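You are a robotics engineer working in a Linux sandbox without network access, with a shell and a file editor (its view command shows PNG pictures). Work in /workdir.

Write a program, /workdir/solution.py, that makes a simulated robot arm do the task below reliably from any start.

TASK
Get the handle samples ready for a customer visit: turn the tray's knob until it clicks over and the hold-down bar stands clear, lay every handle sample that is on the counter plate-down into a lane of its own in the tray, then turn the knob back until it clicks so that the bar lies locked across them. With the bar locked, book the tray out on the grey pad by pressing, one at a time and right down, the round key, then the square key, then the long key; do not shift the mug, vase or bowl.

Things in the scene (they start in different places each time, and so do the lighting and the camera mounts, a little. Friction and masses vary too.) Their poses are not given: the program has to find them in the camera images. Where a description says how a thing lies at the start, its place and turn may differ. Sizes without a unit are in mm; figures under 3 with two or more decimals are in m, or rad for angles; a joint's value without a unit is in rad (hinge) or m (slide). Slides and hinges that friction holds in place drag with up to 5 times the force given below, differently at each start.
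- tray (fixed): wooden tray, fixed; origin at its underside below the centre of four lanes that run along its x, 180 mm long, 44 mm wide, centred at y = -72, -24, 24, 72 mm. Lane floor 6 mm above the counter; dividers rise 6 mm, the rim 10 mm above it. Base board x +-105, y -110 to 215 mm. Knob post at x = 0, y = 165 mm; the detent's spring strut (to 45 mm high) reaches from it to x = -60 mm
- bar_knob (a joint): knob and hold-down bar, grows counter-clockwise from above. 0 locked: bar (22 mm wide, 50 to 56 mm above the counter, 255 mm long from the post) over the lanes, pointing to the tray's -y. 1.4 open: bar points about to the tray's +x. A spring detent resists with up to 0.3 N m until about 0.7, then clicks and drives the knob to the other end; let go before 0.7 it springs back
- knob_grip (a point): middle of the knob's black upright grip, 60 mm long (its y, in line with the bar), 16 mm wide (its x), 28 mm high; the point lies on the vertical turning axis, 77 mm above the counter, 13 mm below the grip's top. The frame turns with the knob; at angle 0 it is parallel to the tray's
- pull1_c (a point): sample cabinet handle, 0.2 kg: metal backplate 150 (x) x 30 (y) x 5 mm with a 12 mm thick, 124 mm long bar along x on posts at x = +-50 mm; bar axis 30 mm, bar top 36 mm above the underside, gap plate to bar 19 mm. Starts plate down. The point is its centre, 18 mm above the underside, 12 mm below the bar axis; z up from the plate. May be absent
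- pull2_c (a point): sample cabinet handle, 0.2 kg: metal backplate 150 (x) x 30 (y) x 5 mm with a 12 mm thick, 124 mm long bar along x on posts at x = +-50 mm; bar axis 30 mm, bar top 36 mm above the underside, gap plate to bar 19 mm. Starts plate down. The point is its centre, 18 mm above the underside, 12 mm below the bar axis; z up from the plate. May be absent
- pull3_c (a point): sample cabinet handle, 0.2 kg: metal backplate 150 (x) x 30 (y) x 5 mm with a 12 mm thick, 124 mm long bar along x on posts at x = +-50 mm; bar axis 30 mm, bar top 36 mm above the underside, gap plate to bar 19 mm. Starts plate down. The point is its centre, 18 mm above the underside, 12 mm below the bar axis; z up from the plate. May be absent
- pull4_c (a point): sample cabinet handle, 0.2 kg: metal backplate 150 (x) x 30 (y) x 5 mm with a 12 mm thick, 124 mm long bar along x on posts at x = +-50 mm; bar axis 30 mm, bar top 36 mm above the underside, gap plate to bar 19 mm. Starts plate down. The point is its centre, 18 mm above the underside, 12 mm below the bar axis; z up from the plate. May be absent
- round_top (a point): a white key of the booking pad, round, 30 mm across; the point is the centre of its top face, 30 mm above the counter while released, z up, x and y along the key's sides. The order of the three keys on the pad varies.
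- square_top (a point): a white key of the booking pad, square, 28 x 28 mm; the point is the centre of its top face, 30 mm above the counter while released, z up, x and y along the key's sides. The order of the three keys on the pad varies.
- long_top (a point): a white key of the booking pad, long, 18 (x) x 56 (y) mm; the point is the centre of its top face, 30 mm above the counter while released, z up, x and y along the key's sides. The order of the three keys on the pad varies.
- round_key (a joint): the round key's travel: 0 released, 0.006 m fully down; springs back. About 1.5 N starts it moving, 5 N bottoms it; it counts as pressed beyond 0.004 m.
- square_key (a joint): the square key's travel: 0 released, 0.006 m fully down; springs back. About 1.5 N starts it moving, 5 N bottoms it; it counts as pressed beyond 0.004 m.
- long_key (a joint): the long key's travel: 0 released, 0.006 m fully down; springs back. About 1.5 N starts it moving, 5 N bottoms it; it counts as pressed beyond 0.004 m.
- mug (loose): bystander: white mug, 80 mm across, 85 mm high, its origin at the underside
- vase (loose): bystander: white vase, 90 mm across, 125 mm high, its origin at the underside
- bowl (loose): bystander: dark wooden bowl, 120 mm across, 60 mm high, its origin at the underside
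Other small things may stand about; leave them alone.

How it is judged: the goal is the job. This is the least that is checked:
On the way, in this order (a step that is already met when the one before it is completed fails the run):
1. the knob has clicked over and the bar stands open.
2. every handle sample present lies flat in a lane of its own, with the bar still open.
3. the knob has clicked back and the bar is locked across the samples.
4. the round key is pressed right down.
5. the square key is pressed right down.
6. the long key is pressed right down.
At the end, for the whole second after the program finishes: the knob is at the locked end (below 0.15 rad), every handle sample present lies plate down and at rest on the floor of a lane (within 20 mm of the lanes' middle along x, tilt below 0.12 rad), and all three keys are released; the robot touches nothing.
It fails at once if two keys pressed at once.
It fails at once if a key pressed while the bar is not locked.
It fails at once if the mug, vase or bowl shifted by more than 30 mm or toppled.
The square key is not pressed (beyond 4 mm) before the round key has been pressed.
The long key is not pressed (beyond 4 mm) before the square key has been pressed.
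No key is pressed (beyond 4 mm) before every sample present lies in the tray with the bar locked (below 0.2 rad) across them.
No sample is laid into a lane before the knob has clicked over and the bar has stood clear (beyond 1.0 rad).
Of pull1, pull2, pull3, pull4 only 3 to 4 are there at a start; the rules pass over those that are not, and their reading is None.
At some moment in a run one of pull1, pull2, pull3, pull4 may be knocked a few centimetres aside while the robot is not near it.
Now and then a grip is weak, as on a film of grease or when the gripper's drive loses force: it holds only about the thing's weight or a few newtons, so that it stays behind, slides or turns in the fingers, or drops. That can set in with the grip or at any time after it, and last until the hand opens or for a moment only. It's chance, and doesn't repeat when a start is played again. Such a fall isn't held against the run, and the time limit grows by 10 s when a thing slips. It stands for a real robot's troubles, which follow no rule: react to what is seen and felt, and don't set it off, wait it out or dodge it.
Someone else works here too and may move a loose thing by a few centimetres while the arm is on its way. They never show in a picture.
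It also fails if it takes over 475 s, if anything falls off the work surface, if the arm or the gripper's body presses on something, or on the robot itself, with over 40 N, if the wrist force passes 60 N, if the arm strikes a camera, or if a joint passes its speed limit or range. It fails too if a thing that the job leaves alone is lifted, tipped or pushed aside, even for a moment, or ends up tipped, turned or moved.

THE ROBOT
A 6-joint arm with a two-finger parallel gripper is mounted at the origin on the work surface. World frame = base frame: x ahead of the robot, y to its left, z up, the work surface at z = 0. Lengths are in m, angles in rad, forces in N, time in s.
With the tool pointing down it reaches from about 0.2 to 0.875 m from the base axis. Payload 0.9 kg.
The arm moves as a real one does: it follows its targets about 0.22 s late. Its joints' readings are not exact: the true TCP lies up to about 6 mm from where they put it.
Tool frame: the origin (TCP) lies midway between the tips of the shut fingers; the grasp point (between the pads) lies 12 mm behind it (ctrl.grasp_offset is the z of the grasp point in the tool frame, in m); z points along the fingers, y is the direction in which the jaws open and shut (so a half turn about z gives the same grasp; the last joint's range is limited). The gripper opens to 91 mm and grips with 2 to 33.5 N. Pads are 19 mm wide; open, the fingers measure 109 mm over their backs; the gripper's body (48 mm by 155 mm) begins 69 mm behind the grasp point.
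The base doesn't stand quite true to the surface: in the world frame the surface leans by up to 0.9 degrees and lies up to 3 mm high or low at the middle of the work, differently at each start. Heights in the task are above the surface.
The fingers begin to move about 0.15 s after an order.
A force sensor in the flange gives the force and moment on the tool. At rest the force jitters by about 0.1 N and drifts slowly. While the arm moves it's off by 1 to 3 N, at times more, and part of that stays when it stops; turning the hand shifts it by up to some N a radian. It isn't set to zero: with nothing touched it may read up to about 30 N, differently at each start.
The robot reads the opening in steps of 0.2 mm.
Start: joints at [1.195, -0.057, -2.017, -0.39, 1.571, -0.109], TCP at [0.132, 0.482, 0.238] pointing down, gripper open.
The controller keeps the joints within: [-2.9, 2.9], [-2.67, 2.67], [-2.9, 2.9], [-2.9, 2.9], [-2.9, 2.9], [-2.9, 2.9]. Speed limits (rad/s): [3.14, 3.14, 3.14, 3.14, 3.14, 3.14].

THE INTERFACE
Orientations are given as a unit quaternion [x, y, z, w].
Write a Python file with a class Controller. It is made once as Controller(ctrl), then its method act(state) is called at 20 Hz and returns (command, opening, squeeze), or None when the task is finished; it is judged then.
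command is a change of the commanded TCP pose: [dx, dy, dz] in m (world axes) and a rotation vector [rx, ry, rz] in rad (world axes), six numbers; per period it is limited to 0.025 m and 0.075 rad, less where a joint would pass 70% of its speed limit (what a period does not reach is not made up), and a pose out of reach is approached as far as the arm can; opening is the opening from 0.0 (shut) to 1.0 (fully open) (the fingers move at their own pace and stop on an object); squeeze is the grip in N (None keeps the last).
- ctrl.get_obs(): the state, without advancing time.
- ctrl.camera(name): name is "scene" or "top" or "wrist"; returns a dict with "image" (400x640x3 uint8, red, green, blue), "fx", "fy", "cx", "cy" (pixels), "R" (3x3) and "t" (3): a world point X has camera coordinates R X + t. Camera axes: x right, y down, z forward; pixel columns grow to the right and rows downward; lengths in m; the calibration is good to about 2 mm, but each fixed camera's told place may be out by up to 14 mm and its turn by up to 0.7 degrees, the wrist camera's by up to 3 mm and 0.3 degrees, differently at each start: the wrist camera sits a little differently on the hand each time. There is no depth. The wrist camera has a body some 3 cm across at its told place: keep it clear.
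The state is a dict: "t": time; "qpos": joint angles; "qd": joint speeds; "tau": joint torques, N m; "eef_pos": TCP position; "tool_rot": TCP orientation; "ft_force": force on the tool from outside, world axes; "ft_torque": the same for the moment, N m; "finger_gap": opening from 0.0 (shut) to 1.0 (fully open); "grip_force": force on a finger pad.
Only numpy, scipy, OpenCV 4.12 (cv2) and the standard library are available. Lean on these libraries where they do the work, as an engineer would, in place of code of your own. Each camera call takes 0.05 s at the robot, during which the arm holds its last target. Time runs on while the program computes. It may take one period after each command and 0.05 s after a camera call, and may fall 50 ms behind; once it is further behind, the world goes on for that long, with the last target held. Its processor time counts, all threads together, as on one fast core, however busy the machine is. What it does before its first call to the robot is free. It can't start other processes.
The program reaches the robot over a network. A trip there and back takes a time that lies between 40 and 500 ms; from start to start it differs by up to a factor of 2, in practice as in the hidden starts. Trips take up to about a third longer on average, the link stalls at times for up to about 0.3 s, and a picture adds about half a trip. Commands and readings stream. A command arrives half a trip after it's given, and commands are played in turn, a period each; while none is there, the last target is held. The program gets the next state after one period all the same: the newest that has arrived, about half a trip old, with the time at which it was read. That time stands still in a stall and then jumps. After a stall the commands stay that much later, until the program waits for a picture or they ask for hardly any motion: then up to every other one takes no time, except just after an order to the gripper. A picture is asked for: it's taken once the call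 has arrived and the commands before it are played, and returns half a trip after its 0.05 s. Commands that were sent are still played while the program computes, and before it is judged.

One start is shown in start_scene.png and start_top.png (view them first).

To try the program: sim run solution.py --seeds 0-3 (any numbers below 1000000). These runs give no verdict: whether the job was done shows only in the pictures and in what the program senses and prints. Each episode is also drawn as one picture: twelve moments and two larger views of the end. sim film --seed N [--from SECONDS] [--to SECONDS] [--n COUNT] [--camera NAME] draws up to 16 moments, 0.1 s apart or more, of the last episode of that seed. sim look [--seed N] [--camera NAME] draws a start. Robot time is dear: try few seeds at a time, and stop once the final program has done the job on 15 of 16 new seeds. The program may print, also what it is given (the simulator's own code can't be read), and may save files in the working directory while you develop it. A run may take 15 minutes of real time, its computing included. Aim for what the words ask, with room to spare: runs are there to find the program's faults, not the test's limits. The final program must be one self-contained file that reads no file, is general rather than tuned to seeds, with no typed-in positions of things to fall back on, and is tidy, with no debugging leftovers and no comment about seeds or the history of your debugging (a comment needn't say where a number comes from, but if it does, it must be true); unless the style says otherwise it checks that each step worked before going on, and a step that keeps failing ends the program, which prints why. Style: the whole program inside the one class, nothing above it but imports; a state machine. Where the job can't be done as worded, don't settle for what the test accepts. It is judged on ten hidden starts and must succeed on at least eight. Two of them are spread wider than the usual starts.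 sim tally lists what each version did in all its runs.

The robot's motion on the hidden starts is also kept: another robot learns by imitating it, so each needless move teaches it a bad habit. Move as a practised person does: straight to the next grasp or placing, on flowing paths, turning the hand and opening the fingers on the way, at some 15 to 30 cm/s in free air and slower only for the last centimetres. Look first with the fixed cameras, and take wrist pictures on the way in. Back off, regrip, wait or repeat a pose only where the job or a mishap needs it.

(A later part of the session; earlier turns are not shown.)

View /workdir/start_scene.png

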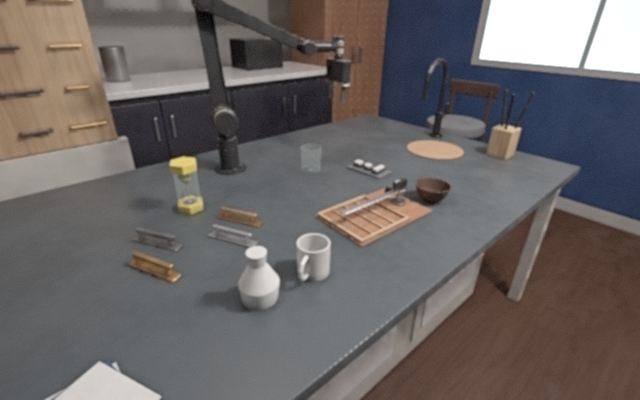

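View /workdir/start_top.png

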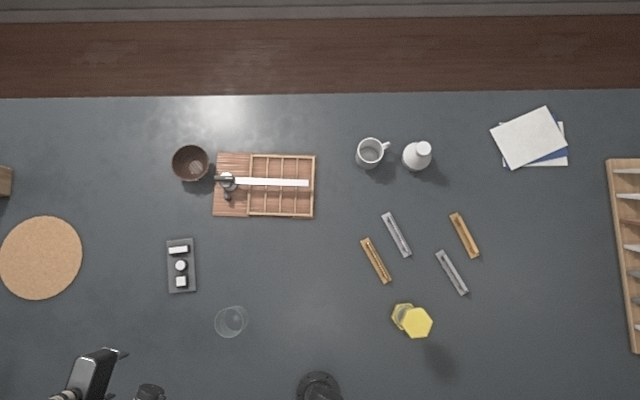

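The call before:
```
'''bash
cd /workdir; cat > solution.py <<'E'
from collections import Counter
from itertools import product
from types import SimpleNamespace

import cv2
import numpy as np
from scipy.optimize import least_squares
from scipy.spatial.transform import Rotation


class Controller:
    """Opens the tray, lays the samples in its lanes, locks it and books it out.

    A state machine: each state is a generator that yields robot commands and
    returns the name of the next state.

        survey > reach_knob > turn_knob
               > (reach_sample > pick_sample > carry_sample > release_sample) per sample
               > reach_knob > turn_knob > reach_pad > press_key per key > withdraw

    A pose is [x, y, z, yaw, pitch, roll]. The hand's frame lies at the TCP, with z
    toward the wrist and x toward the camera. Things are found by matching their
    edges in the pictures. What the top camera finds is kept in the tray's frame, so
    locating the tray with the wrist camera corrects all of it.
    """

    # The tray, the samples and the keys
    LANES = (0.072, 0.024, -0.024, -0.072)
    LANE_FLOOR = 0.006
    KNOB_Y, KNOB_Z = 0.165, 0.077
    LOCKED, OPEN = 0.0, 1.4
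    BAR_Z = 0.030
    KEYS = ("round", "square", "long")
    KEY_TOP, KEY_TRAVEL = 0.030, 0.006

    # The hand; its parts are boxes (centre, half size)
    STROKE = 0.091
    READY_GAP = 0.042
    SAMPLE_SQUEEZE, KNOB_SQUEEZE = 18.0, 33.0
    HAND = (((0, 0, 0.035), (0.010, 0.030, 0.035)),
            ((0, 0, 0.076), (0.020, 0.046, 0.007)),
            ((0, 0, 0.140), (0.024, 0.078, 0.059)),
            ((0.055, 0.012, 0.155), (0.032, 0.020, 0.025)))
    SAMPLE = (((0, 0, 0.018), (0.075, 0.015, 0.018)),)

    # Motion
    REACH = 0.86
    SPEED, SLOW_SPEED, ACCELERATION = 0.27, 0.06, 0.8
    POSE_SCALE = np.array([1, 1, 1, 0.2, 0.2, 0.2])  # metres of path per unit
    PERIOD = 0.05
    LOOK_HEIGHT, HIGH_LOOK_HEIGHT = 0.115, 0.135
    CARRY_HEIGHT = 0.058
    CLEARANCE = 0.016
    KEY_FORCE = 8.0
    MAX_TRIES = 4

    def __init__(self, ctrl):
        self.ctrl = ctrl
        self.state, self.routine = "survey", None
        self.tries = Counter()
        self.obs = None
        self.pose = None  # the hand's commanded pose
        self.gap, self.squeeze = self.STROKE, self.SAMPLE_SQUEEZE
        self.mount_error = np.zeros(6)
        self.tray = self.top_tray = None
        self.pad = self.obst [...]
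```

View /workdir/m4.png

```text
0 0.93s z=-15 [0.92, 0.9, 0.9, 0.87] [-1.4503 -0.8734 -0.296   1.0068  0.5539  4.0246]
1 0.86s z=-29 [0.94, 0.88, 0.86, 0.82] [-0.9821  2.0784 -0.6003  0.8168  0.9341  1.5968]
2 0.88s z=-6 [0.95, 0.93, 0.9, 0.48] [-2.0473 -0.3355 -1.438  -3.8608 -0.0477 -0.3435]
3 0.90s z=-17 [0.94, 0.88, 0.8] [0.3434 0.1475 0.1163 0.3137 0.8495 1.699 ]
4 0.87s z=-29 [0.95, 0.89, 0.89, 0.8] [ 0.8448  0.0243 -3.5016  1.2814  0.4155  2.499 ]
5 0.88s z=-30 [0.92, 0.9, 0.85, 0.77] [ 2.1737 -0.668  -2.6486 -2.8942 -0.6566  0.2419]
6 0.87s z=-18 [0.91, 0.91, 0.9, 0.86] [ 0.1407 -0.8286  1.1629  0.4395  0.793   2.153 ]
7 0.89s z=-20 [0.92, 0.91, 0.83, 0.83] [ 0.1304  0.9904 -0.4682  0.5892  1.1563  1.9224]
8 0.86s z=-17 [0.96, 0.9, 0.86, 0.85] [-0.5128  1.0685 -0.2118 -4.3803  0.9886 -0.2412]
9 0.96s z=-19 [0.94, 0.9, 0.82] [ 0.0677 -1.2016 -0.2485 -0.6609 -0.852   0.1581]
10 0.85s z=-23 [0.95, 0.93, 0.92, 0.92] [-1.5094  1.99   -2.5031  0.8196  0.3874  2.5376]
11 0.87s z=-31 [0.87, 0.86, 0.76] [-2.0715 -0.8111 -1.9058 -2.6632  0.0481 -0.6236]
12 0.90s z=-28 [0.93, 0.9, 0.81] [ 1.1078  0.287   0.7674 -0.9262  0.4955  0.7606]
13 0.87s z=-16 [0.92, 0.92, 0.91] [ 0.1596 -1.3426  0.6224 -1.9486 -0.4881 -0.2586]
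14 0.87s z=-25 [0.9, 0.89, 0.82, 0.79] [-1.0134 -0.4864 -0.275  -0.2193  0.4298  1.7657]
15 0.86s z=-21 [0.92, 0.9, 0.82] [ 0.563   2.7417  0.5523 -0.9979  1.8388  0.7465]
16 0.89s z=-21 [0.9, 0.9, 0.86] [-1.3413  0.5999  0.7529 -2.3812  1.2034  0.0563]
17 0.84s z=-24 [0.91, 0.9, 0.89, 0.79] [ 1.8779  0.486   0.8045 -4.6986 -0.3704 -0.2339]
18 0.92s z=-31 [0.9, 0.9, 0.88, 0.88] [-1.4982 -0.3971  1.2943 -3.2149  0.5167  0.1687]
19 0.88s z=-24 [0.94, 0.91, 0.86] [-0.4835  1.606  -0.693  -4.4056 -1.1945  0.0747]
20 0.87s z=-21 [0.84, 0.82, 0.73, 0.72] [ 0.3057 -0.0342 -0.034  -0.0435  1.4419  1.7425]
21 0.87s z=-9 [0.91, 0.85, 0.85] [ 1.193   0.0489 -0.1411 -1.6691 -0.1628  0.0125]
22 0.88s z=-19 [0.93, 0.92, 0.87, 0.83] [-0.7744 -0.2128 -1.7555  0.6874 -0.5396  1.1633]
23 0.87s z=-20 [0.92, 0.88, 0.79, 0.78] [-0.5083 -0.2587  1.4611 -3.08    1.5911 -0.245 ]
24 0.86s z=-24 [0.92, 0.88, 0.83, 0.83] [ 2.4841  2.4134 -2.1546  0.6595 -0.3479  2.7808]
25 0.87s z=-38 [0.9, 0.9, 0.87, 0.83] [-1.0258  1.9627 -0.4197  0.6739  0.111   2.8864]
26 0.87s z=-28 [0.94, 0.91, 0.9] [-2.1182  0.6991 -0.2433 -2.6251  0.9969  0.4817]
27 0.91s z=-20 [0.89, 0.81, 0.8] [ 0.439  -1.7061 -1.7852 -2.0801 -0.2201 -0.1713]
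28 0.89s z=-20 [0.89, 0.88, 0.82, 0.77] [ 1.5588  1.3064 -2.0742 -1.7548 -2.4518 -0.1921]
29 0.88s z=-31 [0.92, 0.91, 0.89] [-1.295  -0.0399  0.6545  0.4423  0.2873  5.5718]
30 0.91s z=-35 [0.89, 0.89, 0.81] [-1.397   0.1273 -1.7655  0.3488  0.135   2.2283]
31 0.87s z=-20 [0.83, 0.83, 0.76] [ 1.702  -2.1166 -0.7436 -5.9505  0.1421 -0.3636]
32 0.87s z=-19 [0.88, 0.87, 0.85, 0.8] [ 0.3484  0.479   0.1192 -3.4663  0.0885  0.3158]
33 0.89s z=-23 [0.92, 0.92, 0.9, 0.88] [ 2.8329  0.0406 -1.5476 -3.1235 -0.3187  0.4082]
34 0.92s z=-23 [0.93, 0.92, 0.84] [-1.5108  1.2529 -0.3969 -2.0121  0.3059  0.1909]
35 0.89s z=-4 [0.88, 0.86, 0.83, 0.81] [-1.5609 -0.4509 -3.0109  1.041   0.3447  4.7309]
36 0.87s z=-17 [0.92, 0.88, 0.83] [ 0.6072 -0.9296 -2.1117 -0.1204 -1.2377  2.1323]
37 0.87s z=-22 [0.9, 0.81, 0.76] [-0.6749  0.798  -2.8094 -1.7966 -0.5058 -0.2939]
38 0.87s z=-23 [0.93, 0.86, 0.84, 0.76] [-1.1706 -0.3945 -0.0092 -3.0463  0.5008  0.3016]
39 0.85s z=-21 [0.93, 0.92, 0.91, 0.91] [ 1.3311 -1.1078 -1.2101  0.0296  0.5177  1.453 ]
40 0.89s z=-41 [0.91, 0.88, 0.88, 0.82] 
41 0.87s z=-20 [0.93, 0.82, 0.77, 0.67] 
42 0.90s z=-12 [0.88, 0.83, 0.69] 
43 0.87s z=-17 [0.92, 0.89, 0.89] 
44 0.88s z=-34 [0.89, 0.79, 0.75] 
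45 0.87s z=-13 [0.89, 0.88, 0.85, 0.81] 
46 0.88s z=-27 [0.89, 0.88, 0.81] 
47 0.90s z=-14 [0.94, 0.92, 0.88, 0.82] 
48 0.87s z=-29 [0.96, 0.91, 0.86, 0.81] 
49 0.89s z=-19 [0.95, 0.87, 0.84] 
50 0.88s z=-25 [0.9, 0.89, 0.87, 0.87] 
51 0.89s z=-32 [0.93, 0.92, 0.87, 0.86] 
52 0.87s z=-24 [0.92, 0.9, 0.75] 
53 0.88s z=-23 [0.9, 0.89, 0.89] 
54 0.88s z=-14 [0.91, 0.89, 0.87] 
55 0.89s z=-32 [0.95, 0.9, 0.89, 0.89] 
56 0.87s z=-24 [0.85, 0.85, 0.79] 
57 0.88s z=-34 [0.93, 0.9, 0.87, 0.83] 
58 0.89s z=-31 [0.94, 0.91, 0.86, 0.85] 
59 0.87s z=-21 [0.89, 0.87, 0.86] 
60 0.88s z=-28 [0.91, 0.89, 0.88] 
61 0.87s z=-29 [0.87, 0.86, 0.72, 0.72] 
62 0.88s z=-37 [0.92, 0.9, 0.84] 
63 0.88s z=-16 [0.94, 0.91, 0.87] 
64 0.85s z=-21 [0.96, 0.89, 0.89, 0.84] 
65 0.86s z=-52 [0.87, 0.72, 0.59] 
66 0.86s z=-19 [0.94, 0.91, 0.88, 0.66] 
67 0.86s z=-17 [0.93, 0.9, 0.85, 0.82] 
68 0.87s z=-18 [0.95, 0.89, 0.81, 0.76] 
69 0.86s z=-28 [0.88, 0.87, 0.86] 
70 0.86s z=-16 [0.89, 0.86, 0.84] 
71 0.86s z=-33 [0.96, 0.86, 0.83, 0.79] 
72 0.87s z=-9 [0.92, 0.91, 0.83] 
73 0.88s z=-16 [0.94, 0.93, 0.75] 
74 0.88s z=-14 [0.87, 0.84, 0.83] 
75 0.90s z=-38 [0.92, 0.9, 0.85, 0.72] 
76 0.91s z=-30 [0.92, 0.88, 0.86, 0.84] 
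77 0.89s z=-22 [0.93, 0.91, 0.89, 0.81] 
78 0.90s z=-15 [0.88, 0.88, 0.88, 0.86] 
79 0.90s z=-18 [0.93, 0.92, 0.88, 0.79] 
80 0.89s z=-24 [0.86, 0.85, 0.63] 
81 0.85s z=-21 [0.93, 0.85, 0.8, 0.8] 
82 0.87s z=-16 [0.89, 0.83, 0.8, 0.71] 
83 0.85s z=-20 [0.91, 0.9, 0.83, 0.77] 
84 0.89s z=-26 [0.92, 0.86, 0.71] 
85 0.90s z=-30 [0.9, 0.84, 0.78] 
86 0.92s z=-18 [0.92, 0.84, 0.82] 
87 0.94s z=-34 [0.93, 0.87, 0.86, 0.81] 
88 0.91s z=-24 [0.84, 0.82, 0.82] 
89 0.91s z=-19 [0.91, 0.88, 0.86] 
90 0.87s z=-27 [0.9, 0.82, 0.76] 
91 0.89s z=-23 [0.92, 0.91, 0.9, 0.88] 
92 0.90s z=-19 [0.91, 0.91, 0.87, 0.85] 
93 0.91s z=-19 [0.91, 0.88, 0.79] 
94 0.90s z=-38 [0.93, 0.88, 0.85] 
95 0.89s z=-34 [0.9, 0.89, 0.81, 0.71] 
96 0.92s z=-34 [0.9, 0.85, 0.82, 0.82] 
97 0.90s z=-10 [0.91, 0.88, 0.86] 
98 0.93s z=-33 [0.92, 0.89, 0.88, 0.8] 
99 0.85s z=-17 [0.93, 0.9, 0.89, 0.86] 
100 0.84s z=-31 [0.9, 0.9, 0.84, 0.83] 
101 0.87s z=-33 [0.88, 0.82, 0.81] 
102 0.86s z=-16 [0.92, 0.89, 0.88, 0.83] 
103 0.88s z=-32 [0.91, 0.9, 0.9] 
104 0.89s z=-35 [0.9, 0.89, 0.83] 
105 0.88s z=-26 [0.94, 0.86, 0.8] 
106 0.88s z=-29 [0.92, 0.87, 0.74] 
107 0.88s z=-36 [0.94, 0.89, 0.78, 0.75] 
108 0.87s z=-20 [0.95, 0.91, 0.9, 0.9] 
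109 0.91s z=-22 [0.91, 0.84, 0.63] 
110 0.89s z=-30 [0.88, 0.71, 0.7] 
111 0.89s z=-28 [0.88, 0.83, 0.69] 
112 0.89s z=-19 [0.95, 0.9, 0.69] 
113 0.87s z=-15 [0.87, 0.81, 0.74] 
114 0.92s z=-21 [0.91, 0.85, 0.78] 
115 0.94s z=-23 [0.91, 0.89, 0.87] 
116 0.93s z=-24 [0.91, 0.9, 0.86, 0.84] 
117 0.90s z=-20 [0.94, 0.92, 0.91] 
118 0.88s z=-16 [0.95, 0.93, 0.85, 0.82] 
119 0.88s z=-22 [0.92, 0.92, 0.91, 0.79] 
120 0.90s z=-33 [0.92, 0.86, 0.83] 
121 0.88s z=-24 [0.87, 0.81, 0.72, 0.69] 
122 0.89s z=-28 [0.9, 0.86, 0.85, 0.72] 
123 0.93s z=-19 [0.92, 0.91, 0.88] 
124 0.92s z=-20 [0.93, 0.91, 0.76, 0.75] 
125 0.91s z=-15 [0.92, 0.92, 0.84, 0.77] 
126 0.93s z=-29 [0.88, 0.87, 0.86, 0.82] 
127 0.93s z=-16 [0.94, 0.9, 0.88, 0.84] 
128 0.92s z=-15 [0.95, 0.92, 0.81, 0.72] 
129 0.92s z=-17 [0.89, 0.86, 0.81, 0.76] 
130 0.93s z=-17 [0.95, 0.93, 0.84] 
131 0.95s z=-34 [0.92, 0.91, 0.9, 0.88] 
132 0.97s z=-16 [0.91, 0.89, 0.85, 0.84] 
133 0.94s z=-24 [0.91, 0.91, 0.89] 
134 0.95s z=-28 [0.91, 0.86, 0.86, 0.82] 
135 0.91s z=-28 [0.91, 0.89, 0.86, 0.84] 
136 0.93s z=-15 [0.96, 0.9, 0.9, 0.81] 
137 0.88s z=-25 [0.93, 0.93, 0.89, 0.88] 
138 0.88s z=-28 [0.9, 0.89, 0.89, 0.83] 
139 0.89s z=-23 [0.89, 0.87, 0.86]
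```

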